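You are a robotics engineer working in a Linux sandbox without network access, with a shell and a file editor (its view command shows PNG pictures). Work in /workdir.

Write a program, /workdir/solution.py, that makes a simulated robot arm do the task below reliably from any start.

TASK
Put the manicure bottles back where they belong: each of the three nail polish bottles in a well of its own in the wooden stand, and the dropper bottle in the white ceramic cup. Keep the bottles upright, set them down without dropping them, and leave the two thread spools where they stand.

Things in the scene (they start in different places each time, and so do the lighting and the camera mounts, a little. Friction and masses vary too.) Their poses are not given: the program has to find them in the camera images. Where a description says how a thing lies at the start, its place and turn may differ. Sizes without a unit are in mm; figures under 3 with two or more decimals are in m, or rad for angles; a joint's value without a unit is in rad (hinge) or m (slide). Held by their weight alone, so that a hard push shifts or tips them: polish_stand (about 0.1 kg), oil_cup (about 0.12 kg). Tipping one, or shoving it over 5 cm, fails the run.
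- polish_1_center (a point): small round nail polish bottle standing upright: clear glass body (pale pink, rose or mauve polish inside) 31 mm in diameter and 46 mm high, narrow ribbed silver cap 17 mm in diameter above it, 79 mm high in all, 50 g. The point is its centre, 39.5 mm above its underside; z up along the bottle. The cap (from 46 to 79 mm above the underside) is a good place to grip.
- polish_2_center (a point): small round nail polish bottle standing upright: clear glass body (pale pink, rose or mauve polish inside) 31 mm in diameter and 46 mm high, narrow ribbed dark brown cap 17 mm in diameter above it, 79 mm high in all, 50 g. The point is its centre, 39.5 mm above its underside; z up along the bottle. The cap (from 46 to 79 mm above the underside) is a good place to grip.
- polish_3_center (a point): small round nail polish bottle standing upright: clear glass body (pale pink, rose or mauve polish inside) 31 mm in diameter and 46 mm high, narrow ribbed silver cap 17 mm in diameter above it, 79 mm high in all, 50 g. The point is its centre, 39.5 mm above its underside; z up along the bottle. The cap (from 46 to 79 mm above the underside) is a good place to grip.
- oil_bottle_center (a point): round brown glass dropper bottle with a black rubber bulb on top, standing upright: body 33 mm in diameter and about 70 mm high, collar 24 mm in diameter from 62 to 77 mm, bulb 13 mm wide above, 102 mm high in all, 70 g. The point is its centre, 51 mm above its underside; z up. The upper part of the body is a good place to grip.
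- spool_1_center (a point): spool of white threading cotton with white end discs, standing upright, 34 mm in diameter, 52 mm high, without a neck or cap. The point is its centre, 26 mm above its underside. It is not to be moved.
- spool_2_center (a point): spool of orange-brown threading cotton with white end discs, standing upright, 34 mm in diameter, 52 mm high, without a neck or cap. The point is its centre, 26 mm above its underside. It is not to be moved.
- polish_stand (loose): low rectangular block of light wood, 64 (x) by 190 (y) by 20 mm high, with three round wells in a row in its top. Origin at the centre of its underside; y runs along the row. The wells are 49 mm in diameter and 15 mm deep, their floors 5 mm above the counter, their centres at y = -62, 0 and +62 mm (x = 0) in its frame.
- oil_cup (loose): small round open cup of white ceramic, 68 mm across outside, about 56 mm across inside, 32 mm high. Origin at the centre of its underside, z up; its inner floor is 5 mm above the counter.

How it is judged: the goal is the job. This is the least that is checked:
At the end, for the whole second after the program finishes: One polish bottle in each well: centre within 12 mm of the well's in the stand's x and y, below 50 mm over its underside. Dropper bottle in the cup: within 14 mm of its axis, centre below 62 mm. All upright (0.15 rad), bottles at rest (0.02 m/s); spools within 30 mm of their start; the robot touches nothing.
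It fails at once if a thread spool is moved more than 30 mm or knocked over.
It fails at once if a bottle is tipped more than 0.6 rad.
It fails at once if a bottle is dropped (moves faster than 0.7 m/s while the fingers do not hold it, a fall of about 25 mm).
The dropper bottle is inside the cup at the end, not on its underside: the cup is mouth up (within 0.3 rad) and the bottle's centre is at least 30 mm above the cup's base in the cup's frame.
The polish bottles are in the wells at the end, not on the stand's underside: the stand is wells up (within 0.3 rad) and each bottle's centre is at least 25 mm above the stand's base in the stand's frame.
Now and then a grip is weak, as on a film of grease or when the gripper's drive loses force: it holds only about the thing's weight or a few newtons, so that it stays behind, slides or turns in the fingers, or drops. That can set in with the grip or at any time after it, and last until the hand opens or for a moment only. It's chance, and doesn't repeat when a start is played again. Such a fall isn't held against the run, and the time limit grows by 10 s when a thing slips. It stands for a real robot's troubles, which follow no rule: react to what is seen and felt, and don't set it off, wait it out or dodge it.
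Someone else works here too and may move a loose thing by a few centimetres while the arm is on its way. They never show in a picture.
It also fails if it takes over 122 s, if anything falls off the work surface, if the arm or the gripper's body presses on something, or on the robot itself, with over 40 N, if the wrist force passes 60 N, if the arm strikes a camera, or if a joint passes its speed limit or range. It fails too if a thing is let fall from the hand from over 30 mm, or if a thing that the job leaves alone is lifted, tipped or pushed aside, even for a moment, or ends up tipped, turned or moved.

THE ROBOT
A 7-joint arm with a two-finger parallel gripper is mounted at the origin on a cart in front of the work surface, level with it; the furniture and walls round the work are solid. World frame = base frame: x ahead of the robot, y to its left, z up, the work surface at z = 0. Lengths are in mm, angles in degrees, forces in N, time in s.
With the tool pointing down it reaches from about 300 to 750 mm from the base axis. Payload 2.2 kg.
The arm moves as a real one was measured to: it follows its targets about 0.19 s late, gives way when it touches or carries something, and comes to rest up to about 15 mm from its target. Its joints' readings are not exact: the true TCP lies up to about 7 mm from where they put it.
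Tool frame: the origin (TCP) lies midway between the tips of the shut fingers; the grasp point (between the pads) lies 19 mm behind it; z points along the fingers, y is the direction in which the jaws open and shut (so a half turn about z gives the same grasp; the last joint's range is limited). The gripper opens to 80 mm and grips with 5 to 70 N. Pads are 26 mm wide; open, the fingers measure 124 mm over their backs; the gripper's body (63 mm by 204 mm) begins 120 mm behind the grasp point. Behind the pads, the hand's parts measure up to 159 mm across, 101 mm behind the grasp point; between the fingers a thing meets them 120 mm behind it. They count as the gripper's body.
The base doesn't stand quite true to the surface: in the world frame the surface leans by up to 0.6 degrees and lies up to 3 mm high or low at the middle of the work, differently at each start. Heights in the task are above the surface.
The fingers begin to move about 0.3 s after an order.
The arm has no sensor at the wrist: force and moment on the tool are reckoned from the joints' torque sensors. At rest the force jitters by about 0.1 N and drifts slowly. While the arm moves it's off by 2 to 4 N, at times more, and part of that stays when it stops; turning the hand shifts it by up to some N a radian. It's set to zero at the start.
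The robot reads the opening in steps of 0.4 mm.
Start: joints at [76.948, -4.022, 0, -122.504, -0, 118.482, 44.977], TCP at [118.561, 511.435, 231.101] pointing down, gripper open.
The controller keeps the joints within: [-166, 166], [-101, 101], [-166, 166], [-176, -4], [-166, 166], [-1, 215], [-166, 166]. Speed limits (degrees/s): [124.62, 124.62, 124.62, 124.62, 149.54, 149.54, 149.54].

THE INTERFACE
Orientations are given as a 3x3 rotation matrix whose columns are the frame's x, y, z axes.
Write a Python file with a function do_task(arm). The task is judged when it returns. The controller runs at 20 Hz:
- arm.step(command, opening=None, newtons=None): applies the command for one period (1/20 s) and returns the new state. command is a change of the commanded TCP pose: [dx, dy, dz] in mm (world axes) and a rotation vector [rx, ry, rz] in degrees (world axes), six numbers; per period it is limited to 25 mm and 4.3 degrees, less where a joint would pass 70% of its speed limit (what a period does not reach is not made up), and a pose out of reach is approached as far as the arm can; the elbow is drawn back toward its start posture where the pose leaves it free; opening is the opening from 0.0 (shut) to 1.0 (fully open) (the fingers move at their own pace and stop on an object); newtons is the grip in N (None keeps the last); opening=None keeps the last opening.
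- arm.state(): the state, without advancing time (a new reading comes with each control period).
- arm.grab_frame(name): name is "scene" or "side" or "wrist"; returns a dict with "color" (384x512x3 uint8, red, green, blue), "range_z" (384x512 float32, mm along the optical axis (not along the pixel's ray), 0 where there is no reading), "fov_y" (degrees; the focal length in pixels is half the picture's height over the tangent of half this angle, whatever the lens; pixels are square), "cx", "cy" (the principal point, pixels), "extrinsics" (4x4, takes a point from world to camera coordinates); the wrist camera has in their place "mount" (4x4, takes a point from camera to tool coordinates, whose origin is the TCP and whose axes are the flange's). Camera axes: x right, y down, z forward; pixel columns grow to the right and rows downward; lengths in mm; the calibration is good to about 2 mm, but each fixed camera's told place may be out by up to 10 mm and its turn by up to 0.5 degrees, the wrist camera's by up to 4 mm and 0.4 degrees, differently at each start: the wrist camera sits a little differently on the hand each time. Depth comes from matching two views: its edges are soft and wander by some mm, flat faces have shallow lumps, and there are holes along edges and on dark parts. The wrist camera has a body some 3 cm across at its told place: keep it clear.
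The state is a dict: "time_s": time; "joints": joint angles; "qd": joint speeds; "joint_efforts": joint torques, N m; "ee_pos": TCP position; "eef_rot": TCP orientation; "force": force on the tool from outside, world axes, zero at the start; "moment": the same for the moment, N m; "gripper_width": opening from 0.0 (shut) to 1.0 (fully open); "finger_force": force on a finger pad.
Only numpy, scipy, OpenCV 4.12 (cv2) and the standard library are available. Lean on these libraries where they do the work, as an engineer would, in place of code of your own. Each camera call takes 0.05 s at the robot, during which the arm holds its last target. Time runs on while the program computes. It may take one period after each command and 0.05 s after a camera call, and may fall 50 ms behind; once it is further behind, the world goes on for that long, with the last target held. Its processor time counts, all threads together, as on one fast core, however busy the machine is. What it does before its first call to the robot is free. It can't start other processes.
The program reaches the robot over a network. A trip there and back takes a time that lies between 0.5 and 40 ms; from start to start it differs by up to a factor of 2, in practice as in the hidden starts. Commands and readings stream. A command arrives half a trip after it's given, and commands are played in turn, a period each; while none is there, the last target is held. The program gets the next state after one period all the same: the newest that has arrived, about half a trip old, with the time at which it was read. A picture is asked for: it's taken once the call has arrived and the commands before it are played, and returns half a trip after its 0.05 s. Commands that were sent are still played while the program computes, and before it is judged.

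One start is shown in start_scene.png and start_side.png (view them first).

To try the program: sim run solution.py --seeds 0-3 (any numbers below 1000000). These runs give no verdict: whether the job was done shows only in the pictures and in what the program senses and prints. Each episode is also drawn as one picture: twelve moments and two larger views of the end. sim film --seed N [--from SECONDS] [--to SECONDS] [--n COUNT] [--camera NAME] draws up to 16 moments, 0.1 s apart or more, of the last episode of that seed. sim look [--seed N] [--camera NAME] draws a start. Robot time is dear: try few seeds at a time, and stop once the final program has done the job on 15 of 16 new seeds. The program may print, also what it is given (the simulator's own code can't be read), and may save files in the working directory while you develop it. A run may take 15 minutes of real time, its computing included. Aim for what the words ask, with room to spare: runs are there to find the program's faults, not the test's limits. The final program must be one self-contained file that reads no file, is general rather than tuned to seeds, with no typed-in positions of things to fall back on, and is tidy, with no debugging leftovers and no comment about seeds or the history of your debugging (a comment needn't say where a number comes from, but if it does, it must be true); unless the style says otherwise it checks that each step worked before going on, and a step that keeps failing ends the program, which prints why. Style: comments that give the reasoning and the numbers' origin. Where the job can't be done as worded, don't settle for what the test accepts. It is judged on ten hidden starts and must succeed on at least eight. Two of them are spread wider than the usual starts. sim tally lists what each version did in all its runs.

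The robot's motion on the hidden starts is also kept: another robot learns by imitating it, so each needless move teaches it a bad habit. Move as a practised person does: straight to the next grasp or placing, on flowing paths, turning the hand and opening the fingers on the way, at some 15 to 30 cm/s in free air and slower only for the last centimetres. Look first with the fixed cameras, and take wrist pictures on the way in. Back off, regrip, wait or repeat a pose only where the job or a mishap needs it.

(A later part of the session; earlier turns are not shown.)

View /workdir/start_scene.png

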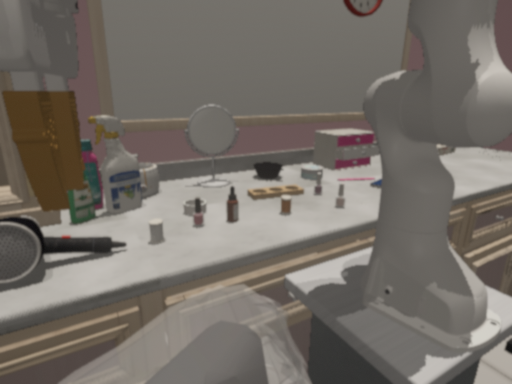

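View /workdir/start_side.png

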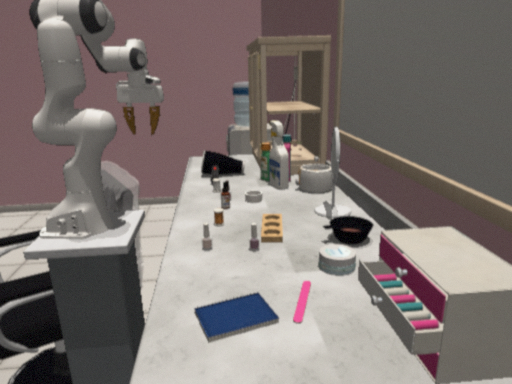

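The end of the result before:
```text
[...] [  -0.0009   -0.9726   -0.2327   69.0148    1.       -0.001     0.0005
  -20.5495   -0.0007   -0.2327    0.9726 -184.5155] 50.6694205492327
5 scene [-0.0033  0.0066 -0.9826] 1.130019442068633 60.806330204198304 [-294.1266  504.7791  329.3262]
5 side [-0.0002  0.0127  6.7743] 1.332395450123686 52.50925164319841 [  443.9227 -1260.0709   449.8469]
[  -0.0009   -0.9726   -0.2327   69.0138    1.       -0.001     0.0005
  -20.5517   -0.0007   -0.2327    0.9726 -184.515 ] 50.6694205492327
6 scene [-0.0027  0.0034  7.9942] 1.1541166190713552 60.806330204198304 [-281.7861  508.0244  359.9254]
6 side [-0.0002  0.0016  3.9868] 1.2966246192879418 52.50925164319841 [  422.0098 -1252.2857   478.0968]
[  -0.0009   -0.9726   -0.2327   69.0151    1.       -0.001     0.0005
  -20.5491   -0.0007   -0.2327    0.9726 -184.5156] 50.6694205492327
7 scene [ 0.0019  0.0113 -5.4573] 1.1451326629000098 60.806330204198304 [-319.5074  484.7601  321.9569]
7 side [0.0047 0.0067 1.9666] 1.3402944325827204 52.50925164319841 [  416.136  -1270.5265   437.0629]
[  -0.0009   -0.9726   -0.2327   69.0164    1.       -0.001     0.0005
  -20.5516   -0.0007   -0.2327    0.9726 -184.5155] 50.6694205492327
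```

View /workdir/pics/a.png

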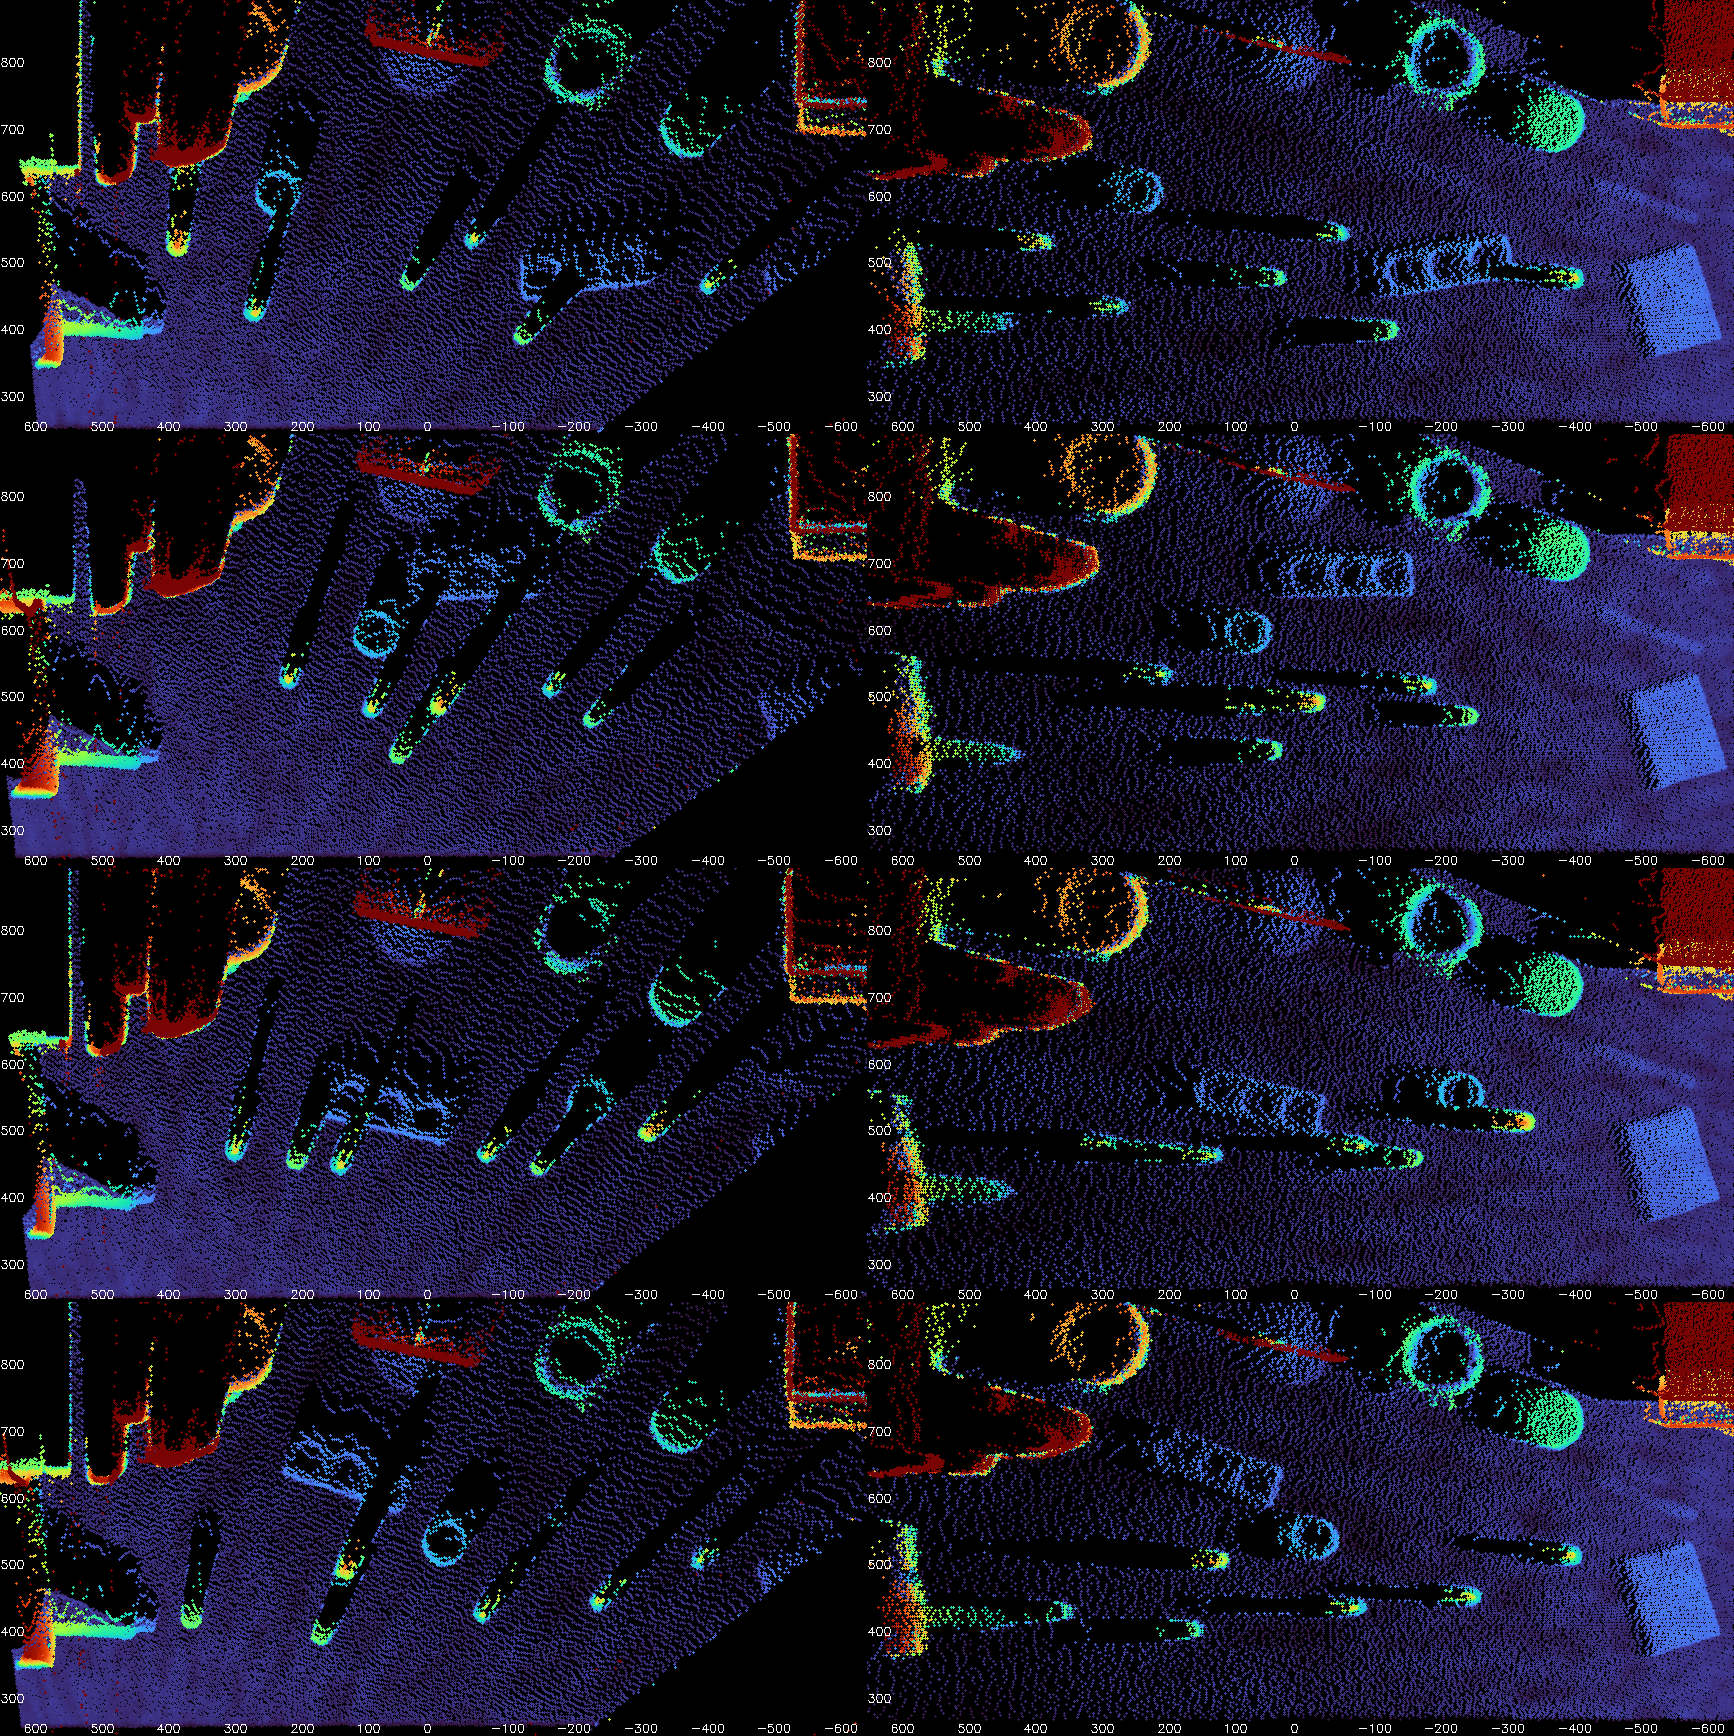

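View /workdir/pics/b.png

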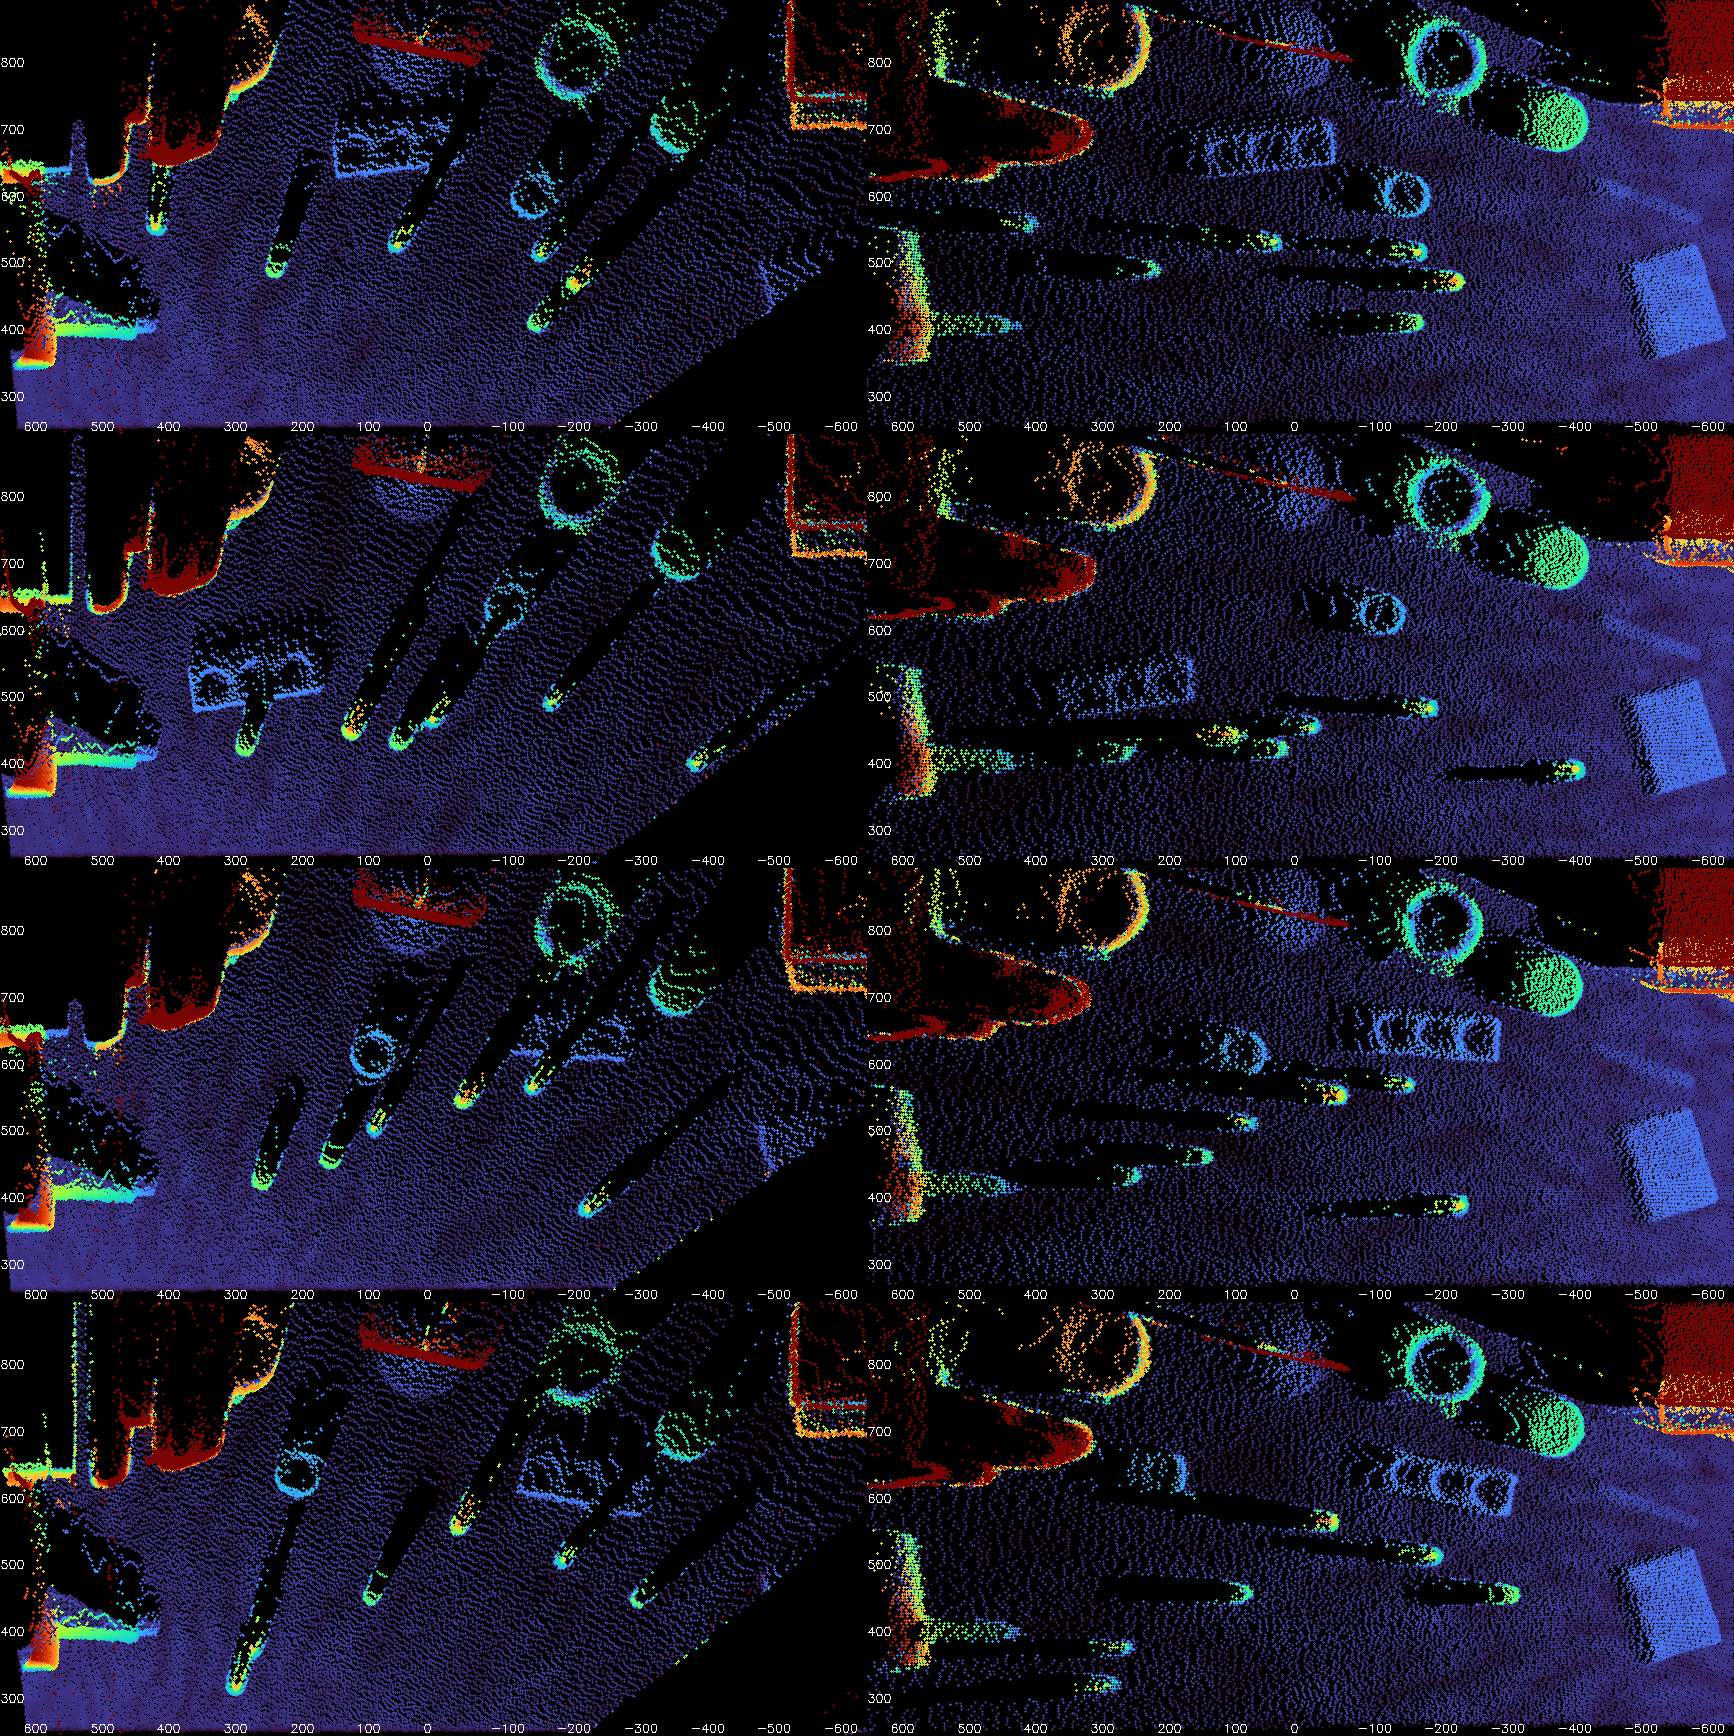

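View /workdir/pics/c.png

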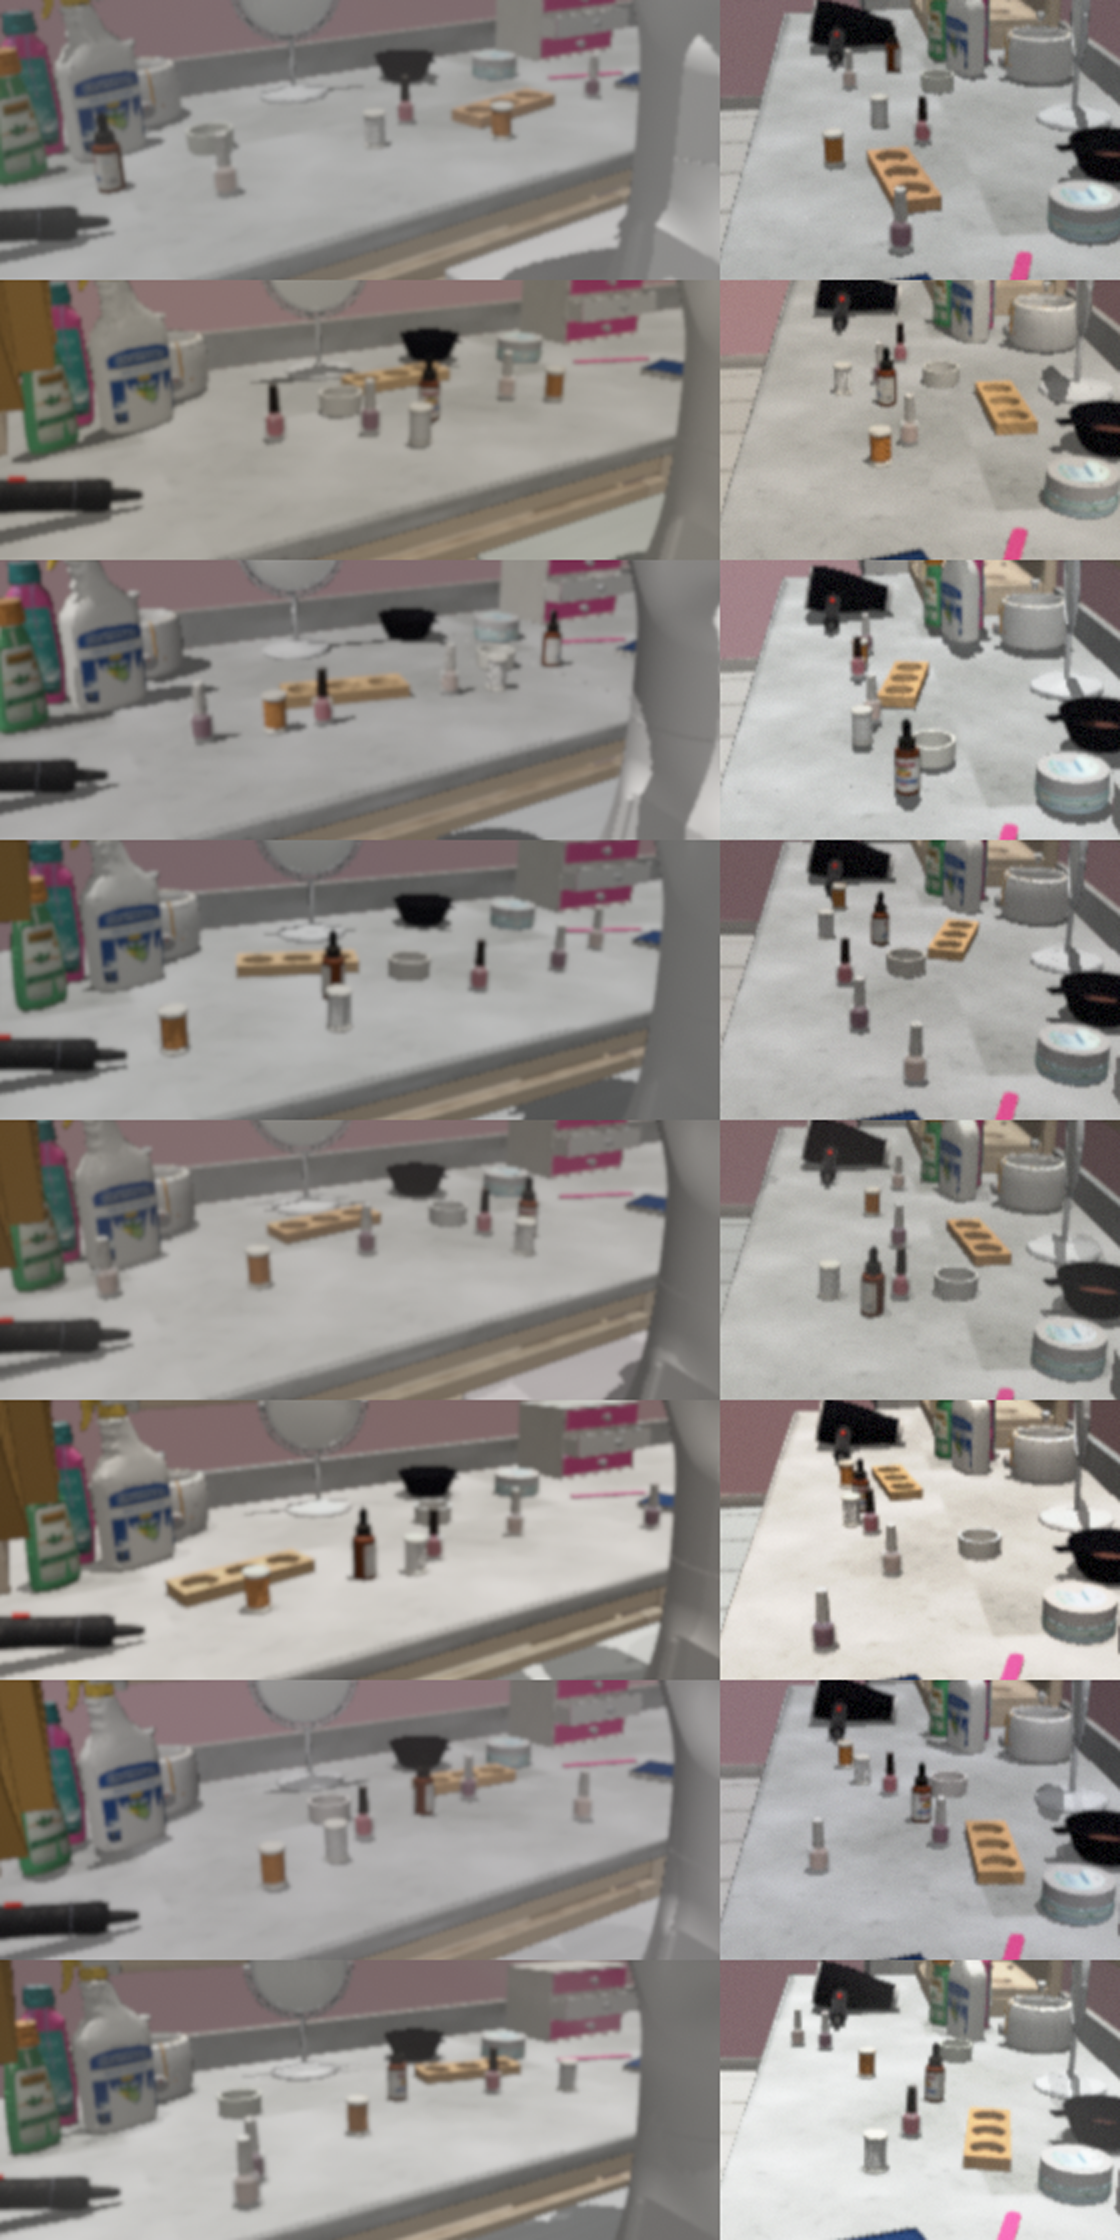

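```bash
cd /workdir; cat > probe2.py <<'E'
import numpy as np, pickle
from scipy.spatial.transform import Rotation as Ro
def down(y):
    c,s=np.cos(np.radians(y)),np.sin(np.radians(y)); return np.array([[c,s,0],[s,-c,0],[0,0,-1.]])
def do_task(arm):
    s=arm.state(); log=[]; fr=[]
    C={'p':s['ee_pos'].copy(),'R':s['eef_rot'].copy()}
    def pic(tag,n='wrist'):
        a=arm.state(); f=arm.grab_frame(n); fr.append((tag,a,f,arm.state()))
    def step(p,R,**k):
        s=arm.step(np.r_[p-C['p'],Ro.from_matrix(R@C['R'].T).as_rotvec(degrees=True)],**k); C['p']=p;C['R']=R; log.append((p,R,s))
    def go(p,yaw,T,wait=.8,pics=0,**k):
        p0,R0=C['p'],C['R']; rv=Ro.from_matrix(down(yaw)@R0.T).as_rotvec(); n=int(T*20)
        for i in range(1,n+1):
            t=i/n; u=t**3*(10-15*t+6*t*t); step(p0+u*(np.array(p)-p0),Ro.from_rotvec(rv*u).as_matrix()@R0,**k)
            if pics and i%pics==0: pic('mv')
        for i in range(int(wait*20)): step(C['p'],C['R'],**k)
        s=arm.state(); print(p,np.round(s['ee_pos']-p,1),np.round(Ro.from_matrix(s['eef_rot']@C['R'].T).as_rotvec(degrees=True),2),np.round(s['force'],1),np.round(s['joints']))
    pic('start')
    go([432,272,200],32,2.5); pic('pol200')
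    go([432,272,130],32,1,opening=.6); pic('pol130')
    go([432,272,98],32,.7); pic('pol98')
    go([432,272,150],32,.7,wait=0)
    go([520,380,150],0,1.2); pic('oil150')
    go([600,235,150],20,1.2); pic('cup150')
    go([540,-62,150],0,2,pics=8); pic('pol2')
    go([495,-215,150],0,1.2,opening=.21); pic('stand'); pic('sc','scene'); pic('sd','side')
    go([495,-215,150],-70,1.2,opening=0); pic('stand2')
    for d in ([2,0,0],[4,0,0],[4,2,0],[4,4,0],[0,0,-4]): go(list(np.array([495,-215,150])+d),-70,.2,wait=.5)
    pickle.dump((log,fr),open('/workdir/data/m0.pkl','wb'))
E
sim run probe2.py --seeds 0
cat > v2.py <<'E'
import numpy as np,pickle,cv2
np.set_printoptions(precision=1,suppress=True,linewidth=200)
log,fr=pickle.load(open('data/m0.pkl','rb'))
ims=[]
for tag,a,f,b in fr:
    print(tag,a['time_s'],b['time_s'])
    if tag in('mv','start','sc','sd'):continue
    z=f['range_z'];F=192/np.tan(np.radians(f['fov_y'])/2);v,u=np.mgrid[:384,:512]
    P=np.stack([(u-f['cx'])*z/F,(v-f['cy'])*z/F,z],-1)@f['mount'][:3,:3].T+f['mount'][:3,3]
    P=P@a['eef_rot'].T+a['ee_pos']
    c=cv2.applyColorMap(np.clip(P[...,2]*2+30,0,255).astype('uint8'),cv2.COLORMAP_TURBO);c[z==0]=0
    ims.append(np.hstack([f['color'][...,::-1],c]))
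cv2.imwrite('pics/a.png',np.vstack([np.hstack(ims[i:i+2]) for i in range(0,8,2)]))
for p,R,s in log[:130:2]: print(round(s['time_s'],3),p,s['ee_pos'],s['force'],round(s['gripper_width']*80,1))
E
python3 v2.py
```

View /workdir/pics/a.png

```text
seed 0: ran (24.32 s, 0.05 s of it while the program computed)
  peaks (forces smoothed over 0.04 s; joint_speed as a share of its limit): {'wrist_N': 1.82, 'joint_speed': 0.57}
  printed:
    [432, 272, 200] [-6.3 -5.4 -1. ] [-0.34  0.53  0.92] [ 4.7 -3.3 -0.7] [  45.   -6.  -13. -129.   -1.  123.   45.]
    [432, 272, 130] [ 0.7 -5.7  0.1] [-1.49  0.17  0.82] [ 3.9 -3.7  0.7] [  39.    1.   -7. -132.   -1.  132.   45.]
    [432, 272, 98] [ 0.2 -5.5  0.3] [-1.42  0.18  0.71] [ 5.1 -2.8 -0.1] [  37.    4.   -4. -134.   -1.  137.   45.]
    [432, 272, 150] [  5.   -1.9 -21. ] [-0.76 -0.52  0.65] [ 5.6 -2.4 -2.3] [  36.    2.   -4. -132.   -1.  134.   45.]
    [520, 380, 150] [ 1.4 -7.7 -2.2] [-0.66 -1.    1.17] [ 5.  -8.6 -0.1] [  38.   20.   -2. -104.   -1.  124.   80.]
    [600, 235, 150] [-1.1 -6.3 -1.6] [-1.11 -0.96 -0.52] [ 5.2 -5.  -1.6] [  24.   20.   -3. -104.   -1.  124.   47.]
    [540, -62, 150] [ 2.4 -3.6 -3.9] [-1.18  1.33 -0.34] [ 6.  -7.5 -0.8] [   3.    6.   -9. -123.   -0.  128.   39.]
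    [495, -215, 150] [-0.4 -2.5 -3.6] [-0.71  1.46 -0.31] [ 6.  -7.5 -0.8] [ -13.    5.  -10. -125.   -0.  128.   22.]
    [495, -215, 150] [-0.7 -3.  -4. ] [-0.34  1.4   7.49] [  2.1 -15.4  -1.1] [ -17.    5.   -7. -125.   -0.  128.   84.]
    [np.int64(497), np.int64(-215), np.int64(150)] [-2.3 -1.8 -4.1] [-0.23  1.36  7.46] [  2.3 -15.5  -0.5] [ -18.    5.   -5. -125.   -0.  128.   84.]
    [np.int64(499), np.int64(-215), np.int64(150)] [-3.8 -0.8 -4.2] [-0.15  1.32  7.44] [  2.7 -15.8  -0.6] [ -19.    5.   -4. -125.   -0.  128.   85.]
    [np.int64(499), np.int64(-213), np.int64(150)] [-3.  -0.8 -4.2] [-0.09  1.3   7.41] [  2.1 -15.3  -0.2] [ -20.    5.   -3. -125.   -0.  128.   85.]
    [np.int64(499), np.int64(-211), np.int64(150)] [-2.2 -0.9 -4.2] [-0.04  1.27  7.39] [  1.7 -15.4  -0.2] [ -20.    5.   -3. -125.   -0.  128.   85.]
    [np.int64(495), np.int64(-215), np.int64(146)] [-1.  -1.3 -1.3] [0.01 1.32 6.84] [  3.  -14.3  -0.6] [ -21.    5.   -3. -125.   -0.  129.   85.]
seed 0 drawn, picture: /workdir/pics/film_9_0.png
1 run
start 0.0 0.0667
pol200 3.3667 3.45
pol130 5.25 5.3417
pol98 6.8417 6.925
oil150 9.625 9.7083
cup150 11.7083 11.7917
mv 12.1917 12.2833
mv 12.6833 12.7667
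mv 13.1667 13.25
mv 13.65 13.7333
mv 14.1333 14.225
pol2 15.025 15.1083
stand 17.1083 17.1917
sc 17.1917 17.275
sd 17.275 17.3667
stand2 19.3667 19.45
0.117 [118.6 511.6 231.6] [118.6 511.6 231.6] [ 0.1 -0.   0. ] 79.9
0.217 [119.2 511.2 231.5] [118.6 511.6 231.6] [-0.  -0.1  0.1] 79.9
0.317 [121.3 509.6 231.3] [118.6 511.6 231.6] [-0.1 -0.2  0. ] 79.9
0.417 [125.5 506.4 230.9] [118.8 511.6 231.6] [-0.3 -0.2  0. ] 79.9
0.517 [132.3 501.2 230.2] [120.2 511.1 231.5] [-1.  -0.1 -0.4] 79.9
0.617 [141.9 493.8 229.2] [123.8 509.5 230.6] [-1.4  0.4 -0.4] 79.9
0.717 [154.4 484.2 228. ] [130.4 506.  228.7] [-1.9  1.6 -0.9] 79.9
0.817 [169.7 472.5 226.4] [140.2 500.  226.4] [-1.7  2.   0.4] 79.9
0.917 [187.5 458.9 224.6] [152.9 491.2 224.4] [-1.1  1.  -0.8] 79.9
1.017 [207.4 443.7 222.6] [168.2 479.8 222.8] [-0.6  1.3 -0.7] 79.9
1.117 [229.1 427.1 220.5] [185.8 466.2 221.6] [-1.   1.4 -1.4] 79.9
1.217 [251.9 409.7 218.2] [205.5 451.2 220.2] [ 1.1  1.  -1. ] 79.9
1.317 [275.3 391.8 215.8] [227.2 434.5 218.4] [-0.4  1.4 -1. ] 79.9
1.417 [298.7 373.9 213.4] [250.3 416.5 216.3] [ 0.5  1.3 -1.1] 79.9
1.517 [321.5 356.5 211.1] [273.7 397.8 214.1] [1.3 0.4 0. ] 79.9
1.617 [343.2 339.9 209. ] [296.9 379.1 211.9] [ 2.6 -0.5 -0.4] 79.9
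1.717 [363.1 324.7 206.9] [319.1 360.6 210. ] [ 2.8 -0.1 -1.4] 79.9
1.817 [380.9 311.1 205.2] [339.3 342.7 209.2] [ 3.5 -1.2 -1.1] 79.9
1.917 [396.2 299.4 203.6] [357.5 326.1 208.8] [ 4.1 -1.  -0.7] 79.9
2.017 [408.7 289.8 202.4] [373.2 310.8 207.2] [ 2.8 -0.9 -0.6] 79.9
2.117 [418.3 282.5 201.4] [386.4 297.4 204.6] [ 2.9 -1.9 -1.2] 79.9
2.217 [425.1 277.3 200.7] [397.8 286.6 202.5] [ 2.4 -2.  -1. ] 79.9
2.317 [429.3 274.1 200.3] [407.5 278.6 201.1] [ 3.7 -2.  -0.2] 79.9
2.417 [431.4 272.5 200.1] [415.  273.  200.2] [ 3.6 -2.4 -1.2] 79.9
2.517 [432. 272. 200.] [420.3 269.3 199.5] [ 4.2 -2.9 -1.1] 79.9
2.617 [432. 272. 200.] [423.6 267.1 199. ] [ 4.7 -2.5 -0.6] 79.9
2.717 [432. 272. 200.] [425.1 266.4 198.7] [ 4.3 -2.5 -1. ] 79.9
2.817 [432. 272. 200.] [425.4 266.7 198.6] [ 4.3 -2.9 -0.8] 79.9
2.917 [432. 272. 200.] [425.3 267.1 198.7] [ 4.5 -3.  -0.8] 79.9
3.017 [432. 272. 200.] [425.2 267.2 198.8] [ 4.6 -3.2 -0.8] 79.9
3.117 [432. 272. 200.] [425.3 267.1 198.8] [ 5.  -3.1 -1.1] 79.9
3.217 [432. 272. 200.] [425.5 266.9 198.9] [ 5.  -3.2 -0.9] 79.9
3.317 [432. 272. 200.] [425.6 266.7 198.9] [ 4.8 -3.1 -0.8] 79.9
3.5 [432.  272.  199.9] [425.8 266.5 199. ] [ 4.5 -2.8 -0.6] 79.9
3.6 [432.  272.  198.1] [425.8 266.3 198.9] [ 4.3 -2.8 -0.8] 79.9
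3.7 [432.  272.  192.8] [425.9 266.3 198.8] [ 4.3 -2.7 -0.7] 79.9
3.8 [432.  272.  183.5] [426.3 266.3 198.1] [ 4.2 -3.2 -0.2] 79.5
3.9 [432.  272.  171.5] [427.7 266.8 195.5] [ 4.2 -3.7  0.6] 72.3
4.0 [432.  272.  158.5] [429.8 267.5 189.5] [ 3.6 -2.3  1.8] 62.6
4.1 [432.  272.  146.5] [431.2 267.8 179.1] [ 4.6 -2.8  1.1] 52.9
4.2 [432.  272.  137.2] [431.8 267.5 165.8] [ 4.8 -2.4  1. ] 48.6
4.3 [432.  272.  131.9] [431.9 266.9 152.4] [ 5.6 -3.1 -0.7] 48.2
4.4 [432.  272.  130.1] [431.9 266.3 141.2] [ 3.9 -3.3 -1. ] 47.8
4.5 [432. 272. 130.] [431.9 266.  133.8] [ 5.  -3.5  0.4] 47.8
4.6 [432. 272. 130.] [432.2 266.  130.6] [ 4.8 -3.2  0.7] 47.8
4.7 [432. 272. 130.] [432.4 266.1 130.1] [ 4.1 -3.2  1.3] 47.8
4.8 [432. 272. 130.] [432.6 266.2 130.1] [ 4.1 -3.3  0.7] 47.8
4.9 [432. 272. 130.] [432.7 266.2 130.1] [ 4.1 -3.4  0.8] 47.8
5.0 [432. 272. 130.] [432.7 266.2 130.1] [ 4.  -3.4  0.7] 47.8
5.1 [432. 272. 130.] [432.7 266.2 130.1] [ 4.  -3.5  0.7] 47.8
5.2 [432. 272. 130.] [432.6 266.2 130.1] [ 3.9 -3.5  0.7] 47.8
5.392 [432.  272.  129.9] [432.6 266.3 130.1] [ 4.  -3.5  0.8] 47.8
5.492 [432.  272.  127.8] [432.6 266.3 130.1] [ 4.1 -3.6  0.8] 47.8
5.592 [432.  272.  122.1] [432.7 266.3 130.1] [ 3.7 -3.6  0.6] 47.8
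5.692 [432. 272. 114.] [433.  266.6 129.7] [ 3.9 -4.   1. ] 47.8
5.792 [432.  272.  105.9] [433.1 266.8 126.7] [ 4.7 -3.3  1.3] 47.8
5.892 [432.  272.  100.2] [432.8 266.8 120.5] [ 5.5 -3.3  1. ] 47.8
5.992 [432.  272.   98.1] [432.4 266.6 112.3] [ 5.1 -2.6  0.9] 47.8
6.092 [432. 272.  98.] [432.  266.3 104.8] [ 5.  -2.1 -1.1] 47.8
6.192 [432. 272.  98.] [432.  266.2 100.1] [ 5.3 -2.9 -0.2] 47.8
6.292 [432. 272.  98.] [432.1 266.2  98.4] [ 5.4 -3.  -0.3] 47.8
6.392 [432. 272.  98.] [432.2 266.3  98.3] [ 5.4 -3.  -0. ] 47.8
6.492 [432. 272.  98.] [432.3 266.3  98.4] [ 5.3 -2.9  0.1] 47.8
6.592 [432. 272.  98.] [432.3 266.4  98.3] [ 5.3 -2.9  0. ] 47.8
6.692 [432. 272.  98.] [432.3 266.4  98.4] [ 5.2 -2.8  0.1] 47.8
```

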